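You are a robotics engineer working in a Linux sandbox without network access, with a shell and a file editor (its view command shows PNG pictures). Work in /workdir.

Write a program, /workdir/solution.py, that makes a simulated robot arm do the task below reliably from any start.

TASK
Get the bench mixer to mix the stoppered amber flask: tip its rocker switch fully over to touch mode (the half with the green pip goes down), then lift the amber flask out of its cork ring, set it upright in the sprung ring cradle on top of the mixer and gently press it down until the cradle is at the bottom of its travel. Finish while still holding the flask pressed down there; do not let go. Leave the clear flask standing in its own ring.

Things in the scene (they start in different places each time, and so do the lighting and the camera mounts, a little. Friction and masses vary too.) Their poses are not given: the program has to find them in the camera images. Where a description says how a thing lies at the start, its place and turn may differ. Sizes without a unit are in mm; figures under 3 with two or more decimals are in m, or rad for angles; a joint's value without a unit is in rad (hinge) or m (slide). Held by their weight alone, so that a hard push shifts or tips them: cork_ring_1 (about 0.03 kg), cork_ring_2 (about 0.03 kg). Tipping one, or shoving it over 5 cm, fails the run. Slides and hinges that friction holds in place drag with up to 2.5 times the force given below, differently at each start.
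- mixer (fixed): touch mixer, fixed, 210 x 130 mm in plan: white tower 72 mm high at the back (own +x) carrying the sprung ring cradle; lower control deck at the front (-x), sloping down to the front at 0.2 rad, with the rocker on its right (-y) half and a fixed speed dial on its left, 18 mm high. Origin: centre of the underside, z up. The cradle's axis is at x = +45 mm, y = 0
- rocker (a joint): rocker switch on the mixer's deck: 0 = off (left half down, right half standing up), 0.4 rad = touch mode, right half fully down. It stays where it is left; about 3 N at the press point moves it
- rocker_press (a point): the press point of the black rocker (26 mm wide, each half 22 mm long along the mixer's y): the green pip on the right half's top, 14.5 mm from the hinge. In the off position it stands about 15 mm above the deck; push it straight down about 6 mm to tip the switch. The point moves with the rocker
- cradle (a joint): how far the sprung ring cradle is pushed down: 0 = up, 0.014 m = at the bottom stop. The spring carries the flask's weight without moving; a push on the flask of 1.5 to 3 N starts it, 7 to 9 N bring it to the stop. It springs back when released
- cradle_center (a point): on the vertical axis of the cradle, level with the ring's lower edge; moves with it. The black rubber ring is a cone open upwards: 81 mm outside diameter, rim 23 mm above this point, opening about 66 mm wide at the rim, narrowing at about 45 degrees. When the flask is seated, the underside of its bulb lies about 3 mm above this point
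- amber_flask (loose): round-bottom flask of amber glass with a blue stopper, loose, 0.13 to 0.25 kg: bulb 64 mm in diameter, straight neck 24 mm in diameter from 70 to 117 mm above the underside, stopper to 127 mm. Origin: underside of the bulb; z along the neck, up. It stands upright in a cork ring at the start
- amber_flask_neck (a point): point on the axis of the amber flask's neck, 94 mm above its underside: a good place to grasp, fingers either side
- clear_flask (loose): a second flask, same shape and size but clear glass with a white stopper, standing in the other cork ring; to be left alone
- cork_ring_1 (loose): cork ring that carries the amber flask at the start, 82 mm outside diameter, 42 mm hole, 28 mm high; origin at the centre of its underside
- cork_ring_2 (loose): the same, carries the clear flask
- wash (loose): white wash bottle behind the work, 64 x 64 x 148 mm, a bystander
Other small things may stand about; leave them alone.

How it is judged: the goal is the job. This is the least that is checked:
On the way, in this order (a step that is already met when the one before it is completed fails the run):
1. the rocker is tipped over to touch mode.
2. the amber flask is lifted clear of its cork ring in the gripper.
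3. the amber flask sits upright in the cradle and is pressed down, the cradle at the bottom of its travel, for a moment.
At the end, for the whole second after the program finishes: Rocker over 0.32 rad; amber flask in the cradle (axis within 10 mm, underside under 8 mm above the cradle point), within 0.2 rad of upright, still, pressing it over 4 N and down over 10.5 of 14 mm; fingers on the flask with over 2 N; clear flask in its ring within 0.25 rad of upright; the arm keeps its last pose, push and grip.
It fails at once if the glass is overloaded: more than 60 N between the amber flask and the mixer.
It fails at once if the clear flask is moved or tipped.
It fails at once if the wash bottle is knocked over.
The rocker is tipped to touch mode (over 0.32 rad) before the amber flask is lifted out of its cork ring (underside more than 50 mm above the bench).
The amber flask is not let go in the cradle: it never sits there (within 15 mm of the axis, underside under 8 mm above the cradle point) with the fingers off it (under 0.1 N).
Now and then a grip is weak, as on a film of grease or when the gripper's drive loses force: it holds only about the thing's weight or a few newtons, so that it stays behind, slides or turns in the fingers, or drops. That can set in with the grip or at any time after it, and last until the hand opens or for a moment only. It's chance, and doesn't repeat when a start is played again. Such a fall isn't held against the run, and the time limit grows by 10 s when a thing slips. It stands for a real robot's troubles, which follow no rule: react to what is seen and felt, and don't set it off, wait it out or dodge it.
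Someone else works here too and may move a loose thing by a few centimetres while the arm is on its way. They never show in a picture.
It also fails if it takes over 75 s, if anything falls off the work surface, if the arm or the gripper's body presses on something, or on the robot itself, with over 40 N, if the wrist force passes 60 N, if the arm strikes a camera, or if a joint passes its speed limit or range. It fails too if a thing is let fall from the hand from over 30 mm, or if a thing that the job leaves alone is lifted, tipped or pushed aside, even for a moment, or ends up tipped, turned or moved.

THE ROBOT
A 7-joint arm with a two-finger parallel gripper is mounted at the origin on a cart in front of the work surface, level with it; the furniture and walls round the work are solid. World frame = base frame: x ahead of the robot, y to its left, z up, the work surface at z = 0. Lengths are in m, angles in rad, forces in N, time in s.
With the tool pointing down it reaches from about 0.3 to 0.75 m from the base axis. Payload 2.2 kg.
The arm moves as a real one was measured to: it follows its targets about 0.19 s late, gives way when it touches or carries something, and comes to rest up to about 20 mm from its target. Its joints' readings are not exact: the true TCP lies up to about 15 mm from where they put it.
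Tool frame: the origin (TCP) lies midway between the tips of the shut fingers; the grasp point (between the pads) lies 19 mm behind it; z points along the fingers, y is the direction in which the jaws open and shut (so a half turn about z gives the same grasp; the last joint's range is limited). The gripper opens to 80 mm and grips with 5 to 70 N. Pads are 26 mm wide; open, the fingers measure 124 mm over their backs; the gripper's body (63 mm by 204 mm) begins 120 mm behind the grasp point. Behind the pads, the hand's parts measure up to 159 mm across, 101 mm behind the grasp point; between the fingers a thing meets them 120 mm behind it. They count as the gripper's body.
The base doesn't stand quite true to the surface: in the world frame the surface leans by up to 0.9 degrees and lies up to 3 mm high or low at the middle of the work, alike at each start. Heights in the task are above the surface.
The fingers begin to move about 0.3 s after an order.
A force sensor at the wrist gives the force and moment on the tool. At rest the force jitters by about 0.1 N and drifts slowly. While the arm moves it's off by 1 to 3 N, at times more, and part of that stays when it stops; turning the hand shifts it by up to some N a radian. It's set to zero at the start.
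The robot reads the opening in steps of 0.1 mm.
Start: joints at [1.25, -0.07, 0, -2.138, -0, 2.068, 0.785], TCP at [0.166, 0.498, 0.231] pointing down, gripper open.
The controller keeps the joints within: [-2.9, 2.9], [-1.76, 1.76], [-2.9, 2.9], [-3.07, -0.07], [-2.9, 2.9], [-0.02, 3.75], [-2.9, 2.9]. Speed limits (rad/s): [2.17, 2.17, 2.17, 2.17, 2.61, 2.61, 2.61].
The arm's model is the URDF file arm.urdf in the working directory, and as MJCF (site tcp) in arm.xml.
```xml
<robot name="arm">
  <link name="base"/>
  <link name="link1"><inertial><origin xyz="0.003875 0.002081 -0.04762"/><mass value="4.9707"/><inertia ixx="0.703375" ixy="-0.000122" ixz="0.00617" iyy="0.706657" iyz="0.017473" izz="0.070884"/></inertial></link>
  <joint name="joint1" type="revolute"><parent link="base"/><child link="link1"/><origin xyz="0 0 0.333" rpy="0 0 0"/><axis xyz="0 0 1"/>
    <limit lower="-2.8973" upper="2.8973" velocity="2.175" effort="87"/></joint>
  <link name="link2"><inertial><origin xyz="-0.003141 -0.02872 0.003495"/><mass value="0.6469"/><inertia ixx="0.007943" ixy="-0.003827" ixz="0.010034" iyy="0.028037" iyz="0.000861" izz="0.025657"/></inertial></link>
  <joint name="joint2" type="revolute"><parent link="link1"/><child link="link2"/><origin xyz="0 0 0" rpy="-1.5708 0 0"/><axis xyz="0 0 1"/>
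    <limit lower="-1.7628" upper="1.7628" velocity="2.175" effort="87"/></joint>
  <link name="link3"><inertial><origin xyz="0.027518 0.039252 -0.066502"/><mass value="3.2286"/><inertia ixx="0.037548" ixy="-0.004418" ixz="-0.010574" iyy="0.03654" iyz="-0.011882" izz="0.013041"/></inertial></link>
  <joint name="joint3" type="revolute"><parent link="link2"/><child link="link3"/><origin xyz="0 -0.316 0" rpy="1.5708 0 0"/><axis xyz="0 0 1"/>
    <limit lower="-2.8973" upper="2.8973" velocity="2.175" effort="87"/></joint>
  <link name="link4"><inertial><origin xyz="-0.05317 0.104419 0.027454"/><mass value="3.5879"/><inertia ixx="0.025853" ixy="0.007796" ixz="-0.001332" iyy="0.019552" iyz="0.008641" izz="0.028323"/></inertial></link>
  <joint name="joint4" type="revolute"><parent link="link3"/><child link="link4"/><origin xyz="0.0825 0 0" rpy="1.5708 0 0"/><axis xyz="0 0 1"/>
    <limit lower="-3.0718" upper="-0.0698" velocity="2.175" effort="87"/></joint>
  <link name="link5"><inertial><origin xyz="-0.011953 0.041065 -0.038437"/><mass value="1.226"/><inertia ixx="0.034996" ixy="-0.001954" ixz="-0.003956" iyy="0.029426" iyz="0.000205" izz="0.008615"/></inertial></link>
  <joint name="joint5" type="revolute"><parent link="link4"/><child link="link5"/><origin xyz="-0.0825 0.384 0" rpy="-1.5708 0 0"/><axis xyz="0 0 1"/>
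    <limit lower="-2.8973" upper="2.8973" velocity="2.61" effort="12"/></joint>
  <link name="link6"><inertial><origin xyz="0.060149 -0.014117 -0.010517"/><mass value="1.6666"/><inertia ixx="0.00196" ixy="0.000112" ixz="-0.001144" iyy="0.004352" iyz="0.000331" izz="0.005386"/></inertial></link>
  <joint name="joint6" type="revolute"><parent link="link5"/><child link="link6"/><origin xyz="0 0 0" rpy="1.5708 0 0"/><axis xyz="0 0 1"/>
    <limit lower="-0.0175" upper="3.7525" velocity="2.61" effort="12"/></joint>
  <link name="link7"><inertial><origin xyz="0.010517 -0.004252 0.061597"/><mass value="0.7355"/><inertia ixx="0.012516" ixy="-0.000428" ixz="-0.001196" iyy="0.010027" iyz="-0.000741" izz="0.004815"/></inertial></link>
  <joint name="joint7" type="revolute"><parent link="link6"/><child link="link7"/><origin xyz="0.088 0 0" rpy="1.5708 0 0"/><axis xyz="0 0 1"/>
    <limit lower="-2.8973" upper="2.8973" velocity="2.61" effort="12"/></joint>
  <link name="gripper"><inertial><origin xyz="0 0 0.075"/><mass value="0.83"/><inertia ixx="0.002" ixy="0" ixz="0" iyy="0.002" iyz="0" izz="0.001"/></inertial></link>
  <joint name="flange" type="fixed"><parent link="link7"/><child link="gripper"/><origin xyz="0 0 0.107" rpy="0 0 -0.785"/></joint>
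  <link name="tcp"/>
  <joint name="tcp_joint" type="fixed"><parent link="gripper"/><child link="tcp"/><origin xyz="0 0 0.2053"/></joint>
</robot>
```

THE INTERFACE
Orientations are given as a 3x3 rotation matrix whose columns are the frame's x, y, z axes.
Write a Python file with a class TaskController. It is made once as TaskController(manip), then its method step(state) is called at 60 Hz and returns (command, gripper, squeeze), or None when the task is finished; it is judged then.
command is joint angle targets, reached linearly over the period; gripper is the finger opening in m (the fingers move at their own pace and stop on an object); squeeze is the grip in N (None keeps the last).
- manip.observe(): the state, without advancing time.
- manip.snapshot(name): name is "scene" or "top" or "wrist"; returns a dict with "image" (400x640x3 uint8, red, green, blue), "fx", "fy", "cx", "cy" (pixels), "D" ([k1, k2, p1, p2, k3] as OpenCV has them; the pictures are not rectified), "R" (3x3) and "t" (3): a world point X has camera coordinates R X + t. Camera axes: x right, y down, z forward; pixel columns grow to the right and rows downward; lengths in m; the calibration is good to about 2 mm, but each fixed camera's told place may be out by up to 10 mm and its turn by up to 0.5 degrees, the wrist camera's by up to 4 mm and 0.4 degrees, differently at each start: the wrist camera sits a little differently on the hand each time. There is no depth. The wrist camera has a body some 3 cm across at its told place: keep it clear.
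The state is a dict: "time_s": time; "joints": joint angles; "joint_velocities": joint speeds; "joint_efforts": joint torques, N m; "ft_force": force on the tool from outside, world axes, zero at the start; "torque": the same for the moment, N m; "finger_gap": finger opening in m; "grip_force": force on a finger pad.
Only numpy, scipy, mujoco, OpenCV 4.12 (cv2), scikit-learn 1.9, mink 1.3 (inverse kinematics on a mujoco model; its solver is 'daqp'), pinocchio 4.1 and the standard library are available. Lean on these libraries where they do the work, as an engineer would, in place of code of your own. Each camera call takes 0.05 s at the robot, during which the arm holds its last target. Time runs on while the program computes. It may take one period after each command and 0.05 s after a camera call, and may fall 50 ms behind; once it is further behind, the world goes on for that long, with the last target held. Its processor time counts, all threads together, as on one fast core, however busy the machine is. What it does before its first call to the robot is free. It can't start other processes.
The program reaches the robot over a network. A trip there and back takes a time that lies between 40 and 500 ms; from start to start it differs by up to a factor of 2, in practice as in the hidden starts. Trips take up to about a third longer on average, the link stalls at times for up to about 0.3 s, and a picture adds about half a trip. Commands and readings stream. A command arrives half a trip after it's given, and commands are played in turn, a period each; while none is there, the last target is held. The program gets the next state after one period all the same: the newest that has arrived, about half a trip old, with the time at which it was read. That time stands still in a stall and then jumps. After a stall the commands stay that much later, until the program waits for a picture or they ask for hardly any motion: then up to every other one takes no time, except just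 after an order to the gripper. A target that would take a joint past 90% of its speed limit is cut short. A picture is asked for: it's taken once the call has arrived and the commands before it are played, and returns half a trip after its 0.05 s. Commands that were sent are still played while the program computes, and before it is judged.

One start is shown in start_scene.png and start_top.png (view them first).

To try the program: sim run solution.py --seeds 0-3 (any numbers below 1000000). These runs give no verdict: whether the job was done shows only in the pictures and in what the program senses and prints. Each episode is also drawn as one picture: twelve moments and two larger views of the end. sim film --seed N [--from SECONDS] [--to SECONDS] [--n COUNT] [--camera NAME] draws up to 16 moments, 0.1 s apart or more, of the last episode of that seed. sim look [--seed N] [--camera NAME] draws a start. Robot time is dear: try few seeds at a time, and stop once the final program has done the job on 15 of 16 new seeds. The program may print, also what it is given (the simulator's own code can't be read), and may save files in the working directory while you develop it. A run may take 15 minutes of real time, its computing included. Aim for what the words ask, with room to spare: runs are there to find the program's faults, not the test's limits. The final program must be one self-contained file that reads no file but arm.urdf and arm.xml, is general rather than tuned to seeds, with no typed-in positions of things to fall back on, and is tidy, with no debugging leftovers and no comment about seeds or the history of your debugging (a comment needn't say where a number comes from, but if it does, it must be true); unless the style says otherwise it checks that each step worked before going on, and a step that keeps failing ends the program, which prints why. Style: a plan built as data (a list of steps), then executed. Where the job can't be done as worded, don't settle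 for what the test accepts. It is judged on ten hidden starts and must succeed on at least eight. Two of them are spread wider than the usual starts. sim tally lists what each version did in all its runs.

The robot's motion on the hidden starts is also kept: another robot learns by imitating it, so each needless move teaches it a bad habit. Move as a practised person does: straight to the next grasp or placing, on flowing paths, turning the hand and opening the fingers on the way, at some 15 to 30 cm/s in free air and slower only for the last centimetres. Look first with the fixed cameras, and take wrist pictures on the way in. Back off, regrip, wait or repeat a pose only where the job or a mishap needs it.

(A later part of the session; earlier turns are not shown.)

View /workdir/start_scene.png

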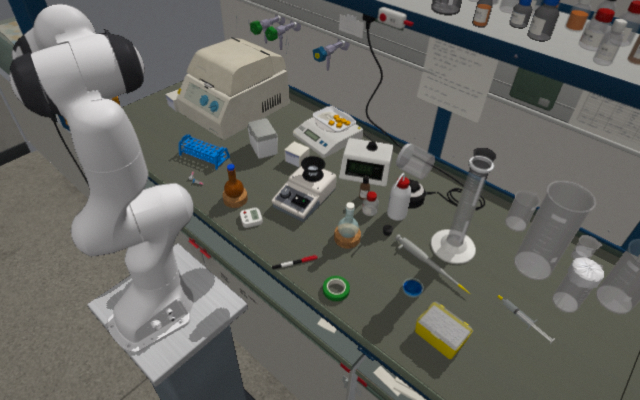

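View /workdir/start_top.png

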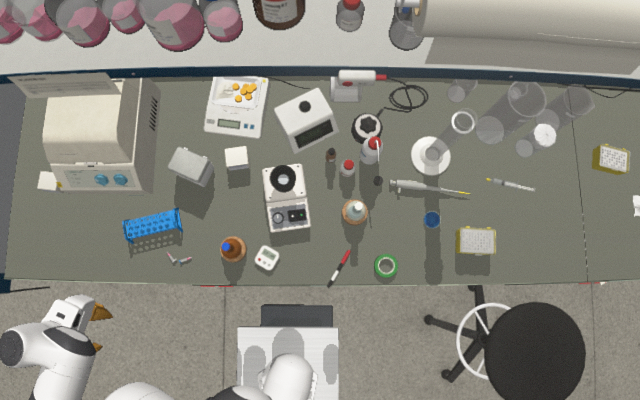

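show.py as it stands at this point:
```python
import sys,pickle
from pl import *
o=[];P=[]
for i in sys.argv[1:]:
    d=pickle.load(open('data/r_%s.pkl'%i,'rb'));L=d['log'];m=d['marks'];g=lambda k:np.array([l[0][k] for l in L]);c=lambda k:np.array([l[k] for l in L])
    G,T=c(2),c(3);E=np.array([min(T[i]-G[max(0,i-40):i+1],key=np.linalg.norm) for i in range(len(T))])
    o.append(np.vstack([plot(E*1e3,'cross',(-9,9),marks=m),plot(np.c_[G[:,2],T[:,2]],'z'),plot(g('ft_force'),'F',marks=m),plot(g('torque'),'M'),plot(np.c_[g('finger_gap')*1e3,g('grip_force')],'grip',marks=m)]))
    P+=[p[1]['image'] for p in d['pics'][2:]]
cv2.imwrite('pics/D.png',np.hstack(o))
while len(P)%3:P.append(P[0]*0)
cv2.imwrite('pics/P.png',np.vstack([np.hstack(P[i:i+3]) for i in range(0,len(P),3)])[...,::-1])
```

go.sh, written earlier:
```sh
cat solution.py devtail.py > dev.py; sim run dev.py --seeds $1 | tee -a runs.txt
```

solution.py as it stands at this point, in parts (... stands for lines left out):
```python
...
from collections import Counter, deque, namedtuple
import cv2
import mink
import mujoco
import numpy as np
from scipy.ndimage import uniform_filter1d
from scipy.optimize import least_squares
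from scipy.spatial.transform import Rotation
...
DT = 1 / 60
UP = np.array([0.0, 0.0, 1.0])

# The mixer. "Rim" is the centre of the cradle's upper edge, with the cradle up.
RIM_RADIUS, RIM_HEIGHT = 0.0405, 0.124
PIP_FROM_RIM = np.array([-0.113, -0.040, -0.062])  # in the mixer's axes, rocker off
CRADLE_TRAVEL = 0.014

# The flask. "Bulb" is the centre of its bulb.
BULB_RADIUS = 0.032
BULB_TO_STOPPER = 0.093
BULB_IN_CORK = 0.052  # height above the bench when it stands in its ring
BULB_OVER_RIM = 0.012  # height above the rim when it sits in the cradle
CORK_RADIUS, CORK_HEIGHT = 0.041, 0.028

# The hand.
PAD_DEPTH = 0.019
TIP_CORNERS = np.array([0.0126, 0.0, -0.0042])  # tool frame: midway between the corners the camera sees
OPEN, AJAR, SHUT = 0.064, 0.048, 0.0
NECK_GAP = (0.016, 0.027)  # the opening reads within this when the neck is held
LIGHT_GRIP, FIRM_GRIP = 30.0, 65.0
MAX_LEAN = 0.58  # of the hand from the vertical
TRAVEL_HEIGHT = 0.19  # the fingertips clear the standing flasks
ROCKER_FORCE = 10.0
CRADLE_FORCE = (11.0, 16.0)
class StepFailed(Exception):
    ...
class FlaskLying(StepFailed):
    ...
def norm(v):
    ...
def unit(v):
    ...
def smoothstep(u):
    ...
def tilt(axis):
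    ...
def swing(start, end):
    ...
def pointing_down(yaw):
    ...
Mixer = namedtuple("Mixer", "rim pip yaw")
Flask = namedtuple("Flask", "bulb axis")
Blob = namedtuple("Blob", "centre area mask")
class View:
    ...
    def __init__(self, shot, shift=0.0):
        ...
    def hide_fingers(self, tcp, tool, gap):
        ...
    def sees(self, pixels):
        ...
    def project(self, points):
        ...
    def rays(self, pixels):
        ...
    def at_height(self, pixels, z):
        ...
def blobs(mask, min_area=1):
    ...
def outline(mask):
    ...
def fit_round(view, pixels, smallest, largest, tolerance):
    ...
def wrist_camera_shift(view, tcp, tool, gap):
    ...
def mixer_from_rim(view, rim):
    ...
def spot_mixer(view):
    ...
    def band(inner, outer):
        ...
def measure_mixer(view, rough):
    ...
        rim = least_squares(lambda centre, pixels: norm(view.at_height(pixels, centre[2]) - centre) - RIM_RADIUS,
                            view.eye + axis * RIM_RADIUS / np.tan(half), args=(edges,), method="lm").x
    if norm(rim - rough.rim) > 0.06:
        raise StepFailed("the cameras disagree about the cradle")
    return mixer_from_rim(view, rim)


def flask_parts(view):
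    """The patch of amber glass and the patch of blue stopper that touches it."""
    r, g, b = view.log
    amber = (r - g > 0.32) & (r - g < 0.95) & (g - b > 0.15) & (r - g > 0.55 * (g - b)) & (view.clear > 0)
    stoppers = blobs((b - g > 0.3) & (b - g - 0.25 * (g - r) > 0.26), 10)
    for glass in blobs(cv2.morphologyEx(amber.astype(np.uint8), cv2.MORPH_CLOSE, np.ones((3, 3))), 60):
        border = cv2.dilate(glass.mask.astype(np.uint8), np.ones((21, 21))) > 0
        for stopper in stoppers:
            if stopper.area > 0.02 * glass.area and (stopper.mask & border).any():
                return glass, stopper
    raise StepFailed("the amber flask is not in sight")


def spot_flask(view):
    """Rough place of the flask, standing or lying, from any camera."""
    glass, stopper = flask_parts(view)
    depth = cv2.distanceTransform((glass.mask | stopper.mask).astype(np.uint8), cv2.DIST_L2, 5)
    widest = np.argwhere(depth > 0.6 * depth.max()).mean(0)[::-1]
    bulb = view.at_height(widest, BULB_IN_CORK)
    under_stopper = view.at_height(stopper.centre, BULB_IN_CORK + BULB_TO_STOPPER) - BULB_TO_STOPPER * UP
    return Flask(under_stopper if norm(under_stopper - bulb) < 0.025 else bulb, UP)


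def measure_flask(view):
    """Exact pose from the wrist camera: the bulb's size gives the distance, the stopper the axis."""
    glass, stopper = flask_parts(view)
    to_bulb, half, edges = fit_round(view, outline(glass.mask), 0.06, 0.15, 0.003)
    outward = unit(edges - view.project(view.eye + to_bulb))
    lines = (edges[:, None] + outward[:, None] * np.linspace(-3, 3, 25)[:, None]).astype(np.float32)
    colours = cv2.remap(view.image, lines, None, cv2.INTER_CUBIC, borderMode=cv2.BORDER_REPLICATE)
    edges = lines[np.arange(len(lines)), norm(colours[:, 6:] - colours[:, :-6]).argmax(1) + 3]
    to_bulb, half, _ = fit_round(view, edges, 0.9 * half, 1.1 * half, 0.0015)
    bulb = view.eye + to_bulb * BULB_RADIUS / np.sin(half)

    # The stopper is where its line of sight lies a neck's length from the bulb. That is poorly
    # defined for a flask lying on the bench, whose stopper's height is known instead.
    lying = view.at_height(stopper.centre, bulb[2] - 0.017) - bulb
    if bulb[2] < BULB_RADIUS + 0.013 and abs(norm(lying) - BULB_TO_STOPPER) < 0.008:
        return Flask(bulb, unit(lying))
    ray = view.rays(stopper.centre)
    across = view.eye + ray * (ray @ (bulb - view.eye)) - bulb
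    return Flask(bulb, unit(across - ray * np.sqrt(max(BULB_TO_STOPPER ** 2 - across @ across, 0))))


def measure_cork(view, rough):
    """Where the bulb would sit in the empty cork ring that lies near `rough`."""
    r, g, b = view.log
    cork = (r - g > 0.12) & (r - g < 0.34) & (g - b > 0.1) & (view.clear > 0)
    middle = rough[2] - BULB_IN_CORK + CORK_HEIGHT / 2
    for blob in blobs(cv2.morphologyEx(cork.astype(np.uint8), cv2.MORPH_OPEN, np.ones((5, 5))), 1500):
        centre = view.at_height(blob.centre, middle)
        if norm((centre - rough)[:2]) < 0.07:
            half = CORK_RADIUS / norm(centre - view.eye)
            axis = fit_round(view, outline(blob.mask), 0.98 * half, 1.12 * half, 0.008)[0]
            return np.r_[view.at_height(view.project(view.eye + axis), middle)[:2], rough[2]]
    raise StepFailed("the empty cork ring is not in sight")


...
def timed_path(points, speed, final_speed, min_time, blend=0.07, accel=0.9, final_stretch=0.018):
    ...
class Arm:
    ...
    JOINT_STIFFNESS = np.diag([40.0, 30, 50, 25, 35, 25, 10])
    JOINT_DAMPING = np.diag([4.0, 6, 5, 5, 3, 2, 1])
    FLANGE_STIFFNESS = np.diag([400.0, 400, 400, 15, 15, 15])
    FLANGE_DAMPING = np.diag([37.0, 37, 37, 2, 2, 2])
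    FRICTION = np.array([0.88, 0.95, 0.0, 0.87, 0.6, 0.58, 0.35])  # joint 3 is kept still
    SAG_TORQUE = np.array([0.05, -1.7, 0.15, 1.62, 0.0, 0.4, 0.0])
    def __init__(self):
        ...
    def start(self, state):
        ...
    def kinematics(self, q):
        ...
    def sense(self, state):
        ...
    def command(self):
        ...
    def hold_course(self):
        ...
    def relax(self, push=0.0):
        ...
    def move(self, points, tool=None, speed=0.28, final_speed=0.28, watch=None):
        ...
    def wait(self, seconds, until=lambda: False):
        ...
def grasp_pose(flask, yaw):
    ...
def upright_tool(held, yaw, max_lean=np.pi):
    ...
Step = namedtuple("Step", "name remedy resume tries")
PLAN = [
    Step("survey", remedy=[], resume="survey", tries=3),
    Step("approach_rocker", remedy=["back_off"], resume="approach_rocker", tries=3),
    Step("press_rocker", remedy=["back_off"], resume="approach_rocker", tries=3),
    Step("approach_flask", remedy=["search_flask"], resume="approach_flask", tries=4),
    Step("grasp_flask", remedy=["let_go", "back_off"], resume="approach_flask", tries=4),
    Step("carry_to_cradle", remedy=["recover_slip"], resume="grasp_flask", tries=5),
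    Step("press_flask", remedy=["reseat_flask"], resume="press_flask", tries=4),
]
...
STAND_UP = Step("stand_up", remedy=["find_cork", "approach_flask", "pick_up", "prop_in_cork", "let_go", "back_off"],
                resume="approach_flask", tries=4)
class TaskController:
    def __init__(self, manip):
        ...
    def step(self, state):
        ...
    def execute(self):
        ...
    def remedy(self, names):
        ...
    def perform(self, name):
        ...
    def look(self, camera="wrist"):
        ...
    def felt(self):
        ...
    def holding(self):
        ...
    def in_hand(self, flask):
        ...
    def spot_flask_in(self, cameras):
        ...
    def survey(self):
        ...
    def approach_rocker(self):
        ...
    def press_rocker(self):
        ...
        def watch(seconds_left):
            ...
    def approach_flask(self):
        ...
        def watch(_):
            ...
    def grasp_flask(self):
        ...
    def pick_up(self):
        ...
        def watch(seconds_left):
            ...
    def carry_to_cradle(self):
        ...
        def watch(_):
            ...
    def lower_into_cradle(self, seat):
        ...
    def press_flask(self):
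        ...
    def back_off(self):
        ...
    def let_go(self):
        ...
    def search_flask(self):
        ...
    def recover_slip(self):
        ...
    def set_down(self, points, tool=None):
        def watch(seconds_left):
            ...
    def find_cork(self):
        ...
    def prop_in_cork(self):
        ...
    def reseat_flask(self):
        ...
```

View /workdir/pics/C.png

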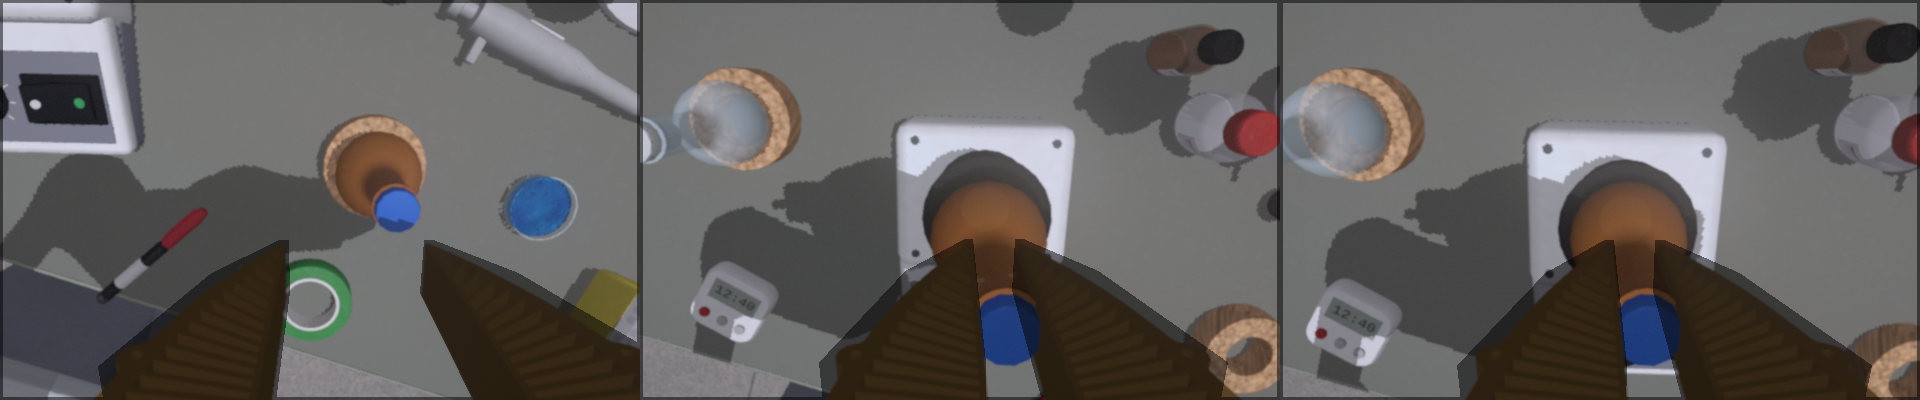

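```bash
cd /workdir; python - <<'E'
s=open('solution.py').read()
a=s.index("def flask_parts");b=s.index("def spot_flask(")
s=s[:a]+'''def flask_parts(view):
    """The patch of amber glass and the patch of blue stopper beside it."""
    r, g, b = view.log
    brown = (r - g < 0.95) & (g - b > 0.3 * (r - g)) & (r - g > 0.55 * (g - b)) & (view.clear > 0)
    amber = cv2.medianBlur((r - g) * brown, 5)
    level = cv2.erode(amber, np.ones((5, 5))).max()  # cork is about half as deep in colour as the glass
    blue = (b - g - 0.25 * (g - r) - 0.24) * (b - g > 0.3)
    stoppers = blobs(blue > 0, 10)
    for glass in blobs(amber > np.clip(0.68 * level, 0.27, 0.36), 60)[:3]:
        near = [stopper for stopper in stoppers if 0.02 < stopper.area / glass.area < 2
                and norm(stopper.centre - glass.centre) < 2.5 * np.sqrt(glass.area)]
        if near:
            return glass, max(near, key=lambda stopper: blue[stopper.mask].sum())
    raise StepFailed("the amber flask is not in sight")


'''+s[b:]
a=s.index("    # The stopper is where its line");b=s.index("def measure_cork")
s=s[:a]+'''    # The stopper's line of sight is a neck's length from the bulb at two places. The stopper's top
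    # is in sight only from the nearer. Where the two run together, a flask on the bench lies flat.
    ray = view.rays(stopper.centre)
    distance = ray @ (bulb - view.eye)
    across = view.eye + ray * distance - bulb
    along = np.sqrt(max(BULB_TO_STOPPER ** 2 - across @ across, 0))
    area = stopper.area * (ray @ view.R[2]) ** 3 * (distance / view.K[0, 0]) ** 2
    if area > 0.7 * np.pi * STOPPER_RADIUS ** 2:
        return Flask(bulb, unit(across - along * ray))
    flat = view.at_height(stopper.centre, bulb[2] - BULB_RADIUS + STOPPER_RADIUS) - bulb
    if bulb[2] < BULB_RADIUS + 0.013 and norm(flat) < BULB_TO_STOPPER + 0.004:
        return Flask(bulb, unit(flat))
    return Flask(bulb, unit(across + along * ray))


'''+s[b:]
s=s.replace("BULB_RADIUS = 0.032\n","BULB_RADIUS, STOPPER_RADIUS = 0.032, 0.012\n")
open('solution.py','w').write(s)
E
python t5.py | cut -c1-200 && bash go.sh 1,7,8,9 | grep -v drawn
```

```text
[0.5488 0.0452 0.124 ] [0.4328 0.0481 0.062 ] -0.3648900922347992 0.52 114.0 [0.4693 0.2555 0.052 ] [0.4619 0.2567 0.052 ]
[ 0.5438 -0.0151  0.124 ] [ 0.4525 -0.0873  0.062 ] 0.3290202466182885 0.47 106.0 [ 0.4754 -0.3041  0.052 ] [ 0.4492 -0.3348  0.052 ]
[0.5976 0.0438 0.124 ] [0.4824 0.0405 0.062 ] -0.31144909263596726 0.39 129.0 [ 0.5023 -0.1973  0.052 ] [ 0.456 -0.219  0.052]
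[0.5759 0.0605 0.124 ] [0.47   0.0166 0.062 ] 0.05250073045893362 0.47 115.0 [ 0.4446 -0.205   0.052 ] [ 0.4124 -0.221   0.052 ]
[ 0.5722 -0.0764  0.124 ] [ 0.4575 -0.0808  0.062 ] -0.3017871330017192 0.55 129.0 [0.3644 0.2752 0.052 ] [0.3583 0.275  0.052 ]
[ 0.5635 -0.035   0.124 ] [ 0.4506 -0.0566  0.062 ] -0.1516863827474488 0.57 120.0 [ 0.4875 -0.177   0.052 ] [ 2.7349 -0.1227  0.052 ]
[ 0.5441 -0.018   0.124 ] [ 0.4325 -0.0482  0.062 ] -0.0764184432189531 0.39 106.0 [ 0.508  -0.2993  0.052 ] [ 0.5162 -0.2854  0.052 ]
[ 0.6129 -0.0356  0.124 ] [ 0.5    -0.0531  0.062 ] -0.18689057617419716 0.53 115.0 [0.4069 0.1584 0.052 ] [0.3995 0.1575 0.052 ]
[0.6003 0.01   0.124 ] [ 0.5015 -0.0498  0.062 ] 0.20394336678206829 0.52 134.0 [0.4229 0.1166 0.052 ] [0.4309 0.1139 0.052 ]
[0.6198 0.0049 0.124 ] [ 0.5242 -0.055   0.062 ] 0.21937362490528306 0.49 111.0 [0.4366 0.2046 0.052 ] [0.3893 0.1766 0.052 ]
[ 0.5595 -0.0122  0.124 ] [ 0.4457 -0.0219  0.062 ] -0.2553715318684724 0.31 108.0 [0.4649 0.2796 0.052 ] [0.4746 0.2887 0.052 ]
[0.6202 0.0306 0.124 ] [0.5076 0.031  0.062 ] -0.3436961912035389 0.45 116.0 [0.4364 0.2415 0.052 ] [ 2.6907 -0.0922  0.052 ]
data/r_114724.pkl approach_flask [ 0.4968 -0.1872  0.0564] [-0.0108  0.0212  0.9997]
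data/r_114724.pkl carry_flask [ 0.4977 -0.1877  0.0548] [-0.004   0.0033  1.    ]
data/r_114724.pkl press_flask the amber flask is not in sight
data/r_202399.pkl approach_flask [ 0.4498 -0.2073  0.0568] [-0.0092  0.019   0.9998]
  cork [ 0.4502 -0.2078  0.057 ]
data/r_202399.pkl carry_flask [ 0.5658 -0.25    0.0373] [ 0.4565 -0.5313  0.7137]
  cork [ 0.4502 -0.2094  0.057 ]
data/r_202399.pkl carry_flask [ 0.5824 -0.2697  0.0387] [ 0.6317 -0.7724  0.0661]
  cork [ 0.4502 -0.2096  0.057 ]
data/r_202399.pkl press_flask [ 0.5824 -0.2696  0.0387] [ 0.6316 -0.7724  0.0667]
  cork [ 0.4503 -0.2096  0.057 ]
data/r_297193.pkl approach_flask [0.4719 0.2557 0.0526] [-0.0125 -0.0045  0.9999]
data/r_297193.pkl carry_flask [0.5566 0.0453 0.1625] [ 0.0133 -0.0117  0.9998]
data/r_297193.pkl press_flask [0.5539 0.0432 0.1236] [ 0.0078 -0.0136  0.9999]
data/r_551620.pkl approach_flask [ 0.4861 -0.3298  0.0566] [-0.0029  0.0254  0.9997]
data/r_551620.pkl carry_flask [ 0.5624 -0.0315  0.1732] [0.1079 0.0394 0.9934]
data/r_551620.pkl press_flask [ 0.5603 -0.0341  0.1321] [0.0925 0.0366 0.995 ]
data/r_622990.pkl approach_flask [ 0.5001 -0.2092  0.0556] [-0.0074  0.0238  0.9997]
data/r_622990.pkl carry_flask [0.602  0.0402 0.1593] [-0.0045 -0.0028  1.    ]
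data/r_622990.pkl press_flask [0.6008 0.039  0.1236] [ 0.0024 -0.0035  1.    ]
data/r_777694.pkl approach_flask [0.3781 0.2777 0.0519] [-0.0103 -0.0041  0.9999]
data/r_777694.pkl carry_flask [ 0.5915 -0.0837  0.1557] [ 0.0068 -0.0085  0.9999]
data/r_777694.pkl press_flask [ 0.5909 -0.0852  0.1225] [ 0.0096 -0.0116  0.9999]
data/r_858730.pkl approach_flask [ 0.5111 -0.308   0.0571] [-0.0077  0.0229  0.9997]
data/r_858730.pkl carry_flask [ 0.5556 -0.0182  0.1588] [ 0.0067 -0.0088  0.9999]
data/r_858730.pkl press_flask [ 0.5562 -0.0203  0.1244] [ 0.0104 -0.0098  0.9999]
off angle [-0.0189]
seed 1: ran (17.26 s)
  peaks (forces smoothed over 0.04 s; joint_speed as a share of its limit): {'wrist_N': 23.95, 'joint_speed': 0.34}
  printed:
    ID 551620 [ 0.0027 -0.0009  0.0015]
      0.0 survey           tcp [0.1648 0.496  0.2265] err [0. 0. 0.] F -0.1 gap 80.5 grip 0 [ 0.5438 -0.0151  0.124 ] [ 0.4525 -0.0873  0.062 ] 0.3290202466182885
      3.3 approach_rocker  tcp [ 0.4763 -0.0789  0.1796] err [ 0.2  0.3 -0.4] F -1.0 gap 0.4 grip 0 [ 0.5625 -0.0329  0.1235] [ 0.4665 -0.1083  0.0615] 0.3263949806952174
      5.6 press_rocker     tcp [ 0.4656 -0.1108  0.063 ] err [ 2.  -1.5  3.5] F 12.1 gap 0.4 grip 6 [ 0.5625 -0.0329  0.1235] [ 0.4665 -0.1083  0.0615] 0.3263949806952174
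      7.2 approach_flask   tcp [ 0.4575 -0.3103  0.1891] err [ 1.   0.2 -0.9] F -0.2 gap 64.0 grip 0 [ 0.4861 -0.3297  0.0564] [-0.0044  0.0241  0.9997]
      9.2 grasp_flask      tcp [ 0.487  -0.3286  0.0931] err [ 1.   0.2 -1.4] F 0.5 gap 21.6 grip 30 [ 0.4848 -0.3288  0.0574] [0.0034 0.0303 0.9995]
     12.0 carry_to_cradle  tcp [ 0.5635 -0.0328  0.1604] err [-0.5 -0.5  3.2] F 6.5 gap 21.6 grip 30 [ 0.4848 -0.3288  0.0574] [0.0034 0.0303 0.9995]
     12.2 press_flask      tcp [ 0.5637 -0.0328  0.1574] err [-0.4 -0.5  0.1] F 13.3 gap 21.6 grip 30 [ 0.5602 -0.0347  0.132 ] [0.0886 0.0462 0.995 ]
    press_flask: the flask is [-2. -2. 10.] mm off and leans 0.10 rad
     14.0 reseat_flask     tcp [ 0.5596 -0.035   0.1574] err [-3.  -1.4 17.4] F 20.4 gap 21.1 grip 65 [ 0.5602 -0.0347  0.132 ] [0.0886 0.0462 0.995 ]
     15.8 press_flask      tcp [ 0.56   -0.035   0.1578] err [-2.7 -1.4 17.8] F 14.2 gap 21.1 grip 65 [ 0.56   -0.0349  0.1279] [-0.055  -0.028   0.9981]
    Done: mixer in touch mode, flask held down with 14.2 N
seed 7: ran (15.55 s)
  peaks (forces smoothed over 0.04 s; joint_speed as a share of its limit): {'wrist_N': 14.84, 'joint_speed': 0.32}
  printed:
    ID 326984 [0.0012 0.0004 0.0011]
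      0.0 survey           tcp [0.1648 0.496  0.2265] err [0. 0. 0.] F -0.1 gap 80.5 grip 0 [ 0.6129 -0.0356  0.124 ] [ 0.5    -0.0531  0.062 ] -0.18689057617419716
      3.6 approach_rocker  tcp [ 0.5251 -0.0574  0.1791] err [ 0.5  0.3 -0.9] F 0.0 gap 0.4 grip 0 [ 0.6232 -0.041   0.1231] [ 0.5032 -0.0607  0.0611] -0.17802891999921025
      6.2 press_rocker     tcp [ 0.5008 -0.0614  0.0623] err [ 0.5 -1.3  3.2] F 11.1 gap 0.4 grip 6 [ 0.6232 -0.041   0.1231] [ 0.5032 -0.0607  0.0611] -0.17802891999921025
      8.0 approach_flask   tcp [0.387  0.1619 0.1897] err [-0.2 -0.1 -0.3] F 1.2 gap 64.0 grip 0 [0.4149 0.1596 0.0536] [-0.0107  0.002   0.9999]
     10.2 grasp_flask      tcp [0.4163 0.1599 0.092 ] err [1.8 0.2 0.4] F 1.1 gap 21.6 grip 30 [0.414  0.1586 0.0547] [0.0024 0.0049 1.    ]
     13.0 carry_to_cradle  tcp [ 0.6257 -0.0424  0.1747] err [ 0.5 -1.  16.4] F 4.6 gap 21.6 grip 30 [0.414  0.1586 0.0547] [0.0024 0.0049 1.    ]
     14.0 press_flask      tcp [ 0.6245 -0.0423  0.1606] err [-0.7 -0.9  2.2] F 15.6 gap 21.6 grip 30 [ 0.6223 -0.0427  0.1241] [0.0094 0.0007 1.    ]
    Done: mixer in touch mode, flask held down with 15.6 N
seed 8: ran (14.13 s)
  peaks (forces smoothed over 0.04 s; joint_speed as a share of its limit): {'wrist_N': 13.93, 'joint_speed': 0.37}
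  printed:
    ID 386319 [ 0.0012 -0.0004  0.0009]
      0.0 survey           tcp [0.1648 0.496  0.2265] err [-0. -0.  0.] F -0.1 gap 80.5 grip 0 [0.6003 0.01   0.124 ] [ 0.5015 -0.0498  0.062 ] 0.20394336678206829
      3.3 approach_rocker  tcp [ 0.5266 -0.0444  0.1791] err [ 0.6  0.3 -0.9] F -0.8 gap 0.4 grip 0 [0.6125 0.0101 0.1227] [ 0.5085 -0.0536  0.0607] 0.20937241041519603
      5.8 press_rocker     tcp [ 0.5071 -0.0556  0.0623] err [ 1.5 -1.3  3.6] F 11.8 gap 0.4 grip 6 [0.6125 0.0101 0.1227] [ 0.5085 -0.0536  0.0607] 0.20937241041519603
      7.4 approach_flask   tcp [0.4035 0.1125 0.1896] err [ 0.1  0.1 -0.4] F -1.6 gap 64.0 grip 0 [0.433  0.1182 0.0544] [-0.0115  0.0089  0.9999]
      9.4 grasp_flask      tcp [0.434  0.1193 0.0928] err [1.4 0.7 0.4] F 0.7 gap 21.6 grip 30 [0.4314 0.1179 0.0539] [-0.0052  0.0121  0.9999]
     11.9 carry_to_cradle  tcp [0.6144 0.0107 0.1703] err [-0.8  0.1 10.8] F 4.8 gap 21.6 grip 30 [0.4314 0.1179 0.0539] [-0.0052  0.0121  0.9999]
     12.7 press_flask      tcp [0.6145 0.0107 0.1608] err [-0.7  0.1  1.3] F 14.1 gap 21.6 grip 30 [0.6119 0.0097 0.1237] [0.0149 0.0032 0.9999]
    Done: mixer in touch mode, flask held down with 14.1 N
seed 9: ran (15.23 s)
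  peaks (forces smoothed over 0.04 s; joint_speed as a share of its limit): {'wrist_N': 13.39, 'joint_speed': 0.3}
  printed:
    ID 025978 [-0.0013  0.0003  0.0023]
      0.0 survey           tcp [0.1648 0.496  0.2265] err [ 0. -0. -0.] F -0.0 gap 80.5 grip 0 [0.6198 0.0049 0.124 ] [ 0.5242 -0.055   0.062 ] 0.21937362490528306
      3.5 approach_rocker  tcp [ 0.5492 -0.0494  0.1791] err [ 0.6  0.2 -0.9] F -1.3 gap 0.4 grip 0 [ 0.6243 -0.0046  0.1233] [ 0.5218 -0.0673  0.0613] 0.20877975143999508
      6.0 press_rocker     tcp [ 0.5198 -0.0691  0.0627] err [ 0.9 -1.3  3.4] F 11.0 gap 0.4 grip 6 [ 0.6243 -0.0046  0.1233] [ 0.5218 -0.0673  0.0613] 0.20877975143999508
      7.9 approach_flask   tcp [0.4171 0.2002 0.1895] err [ 0.1 -0.2 -0.5] F -1.8 gap 64.0 grip 0 [0.4362 0.2005 0.0512] [-0.0168  0.0016  0.9999]
     10.1 grasp_flask      tcp [0.437  0.2003 0.0891] err [ 1.4 -0.2 -0.1] F 1.0 gap 21.6 grip 30 [0.4343 0.1999 0.0523] [-0.0088  0.0062  0.9999]
     12.8 carry_to_cradle  tcp [ 0.6271 -0.0044  0.169 ] err [-0.2 -0.5 10.9] F 4.3 gap 21.6 grip 30 [0.4343 0.1999 0.0523] [-0.0088  0.0062  0.9999]
     13.7 press_flask      tcp [ 0.6265 -0.004   0.1581] err [-0.7 -0.1  0.1] F 13.8 gap 21.6 grip 30 [ 0.6237 -0.0057  0.1213] [ 0.0088 -0.0042  1.    ]
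    Done: mixer in touch mode, flask held down with 13.8 N
4 run
```

```bash
cd /workdir; cat > t8.py <<'E'
from solution import *
import pickle
a=Arm();o=[]
for f in('551620','297193'):
    d=pickle.load(open('data/r_%s.pkl'%f,'rb'));n,c,i,step,st=d['pics'][-1 if f[0]=='5' else -2];a.sense(st);v=View(c,d['shift']);v.hide_fingers(a.tcp,a.tool,a.gap)
    g,s=flask_parts(v);im=v.image.clip(0,255).astype(np.uint8)[...,::-1].copy();p=outline(g.mask);im[p[:,1],p[:,0]]=(0,255,0)
    F=lambda x:cv2.applyColorMap(np.clip(x*255,0,255).astype(np.uint8),cv2.COLORMAP_JET)
    o.append(np.hstack([cv2.resize(x[160:300,280:430],None,fx=3,fy=3,interpolation=0) for x in(im,F((v.log[0]-v.log[1])/.7),F((v.image[...,0]-v.image[...,2])/100))]))
cv2.imwrite('pics/C.png',np.vstack(o))
E
python t8.py; python show.py 326984 386319
```

View /workdir/pics/C.png

View /workdir/pics/D.png

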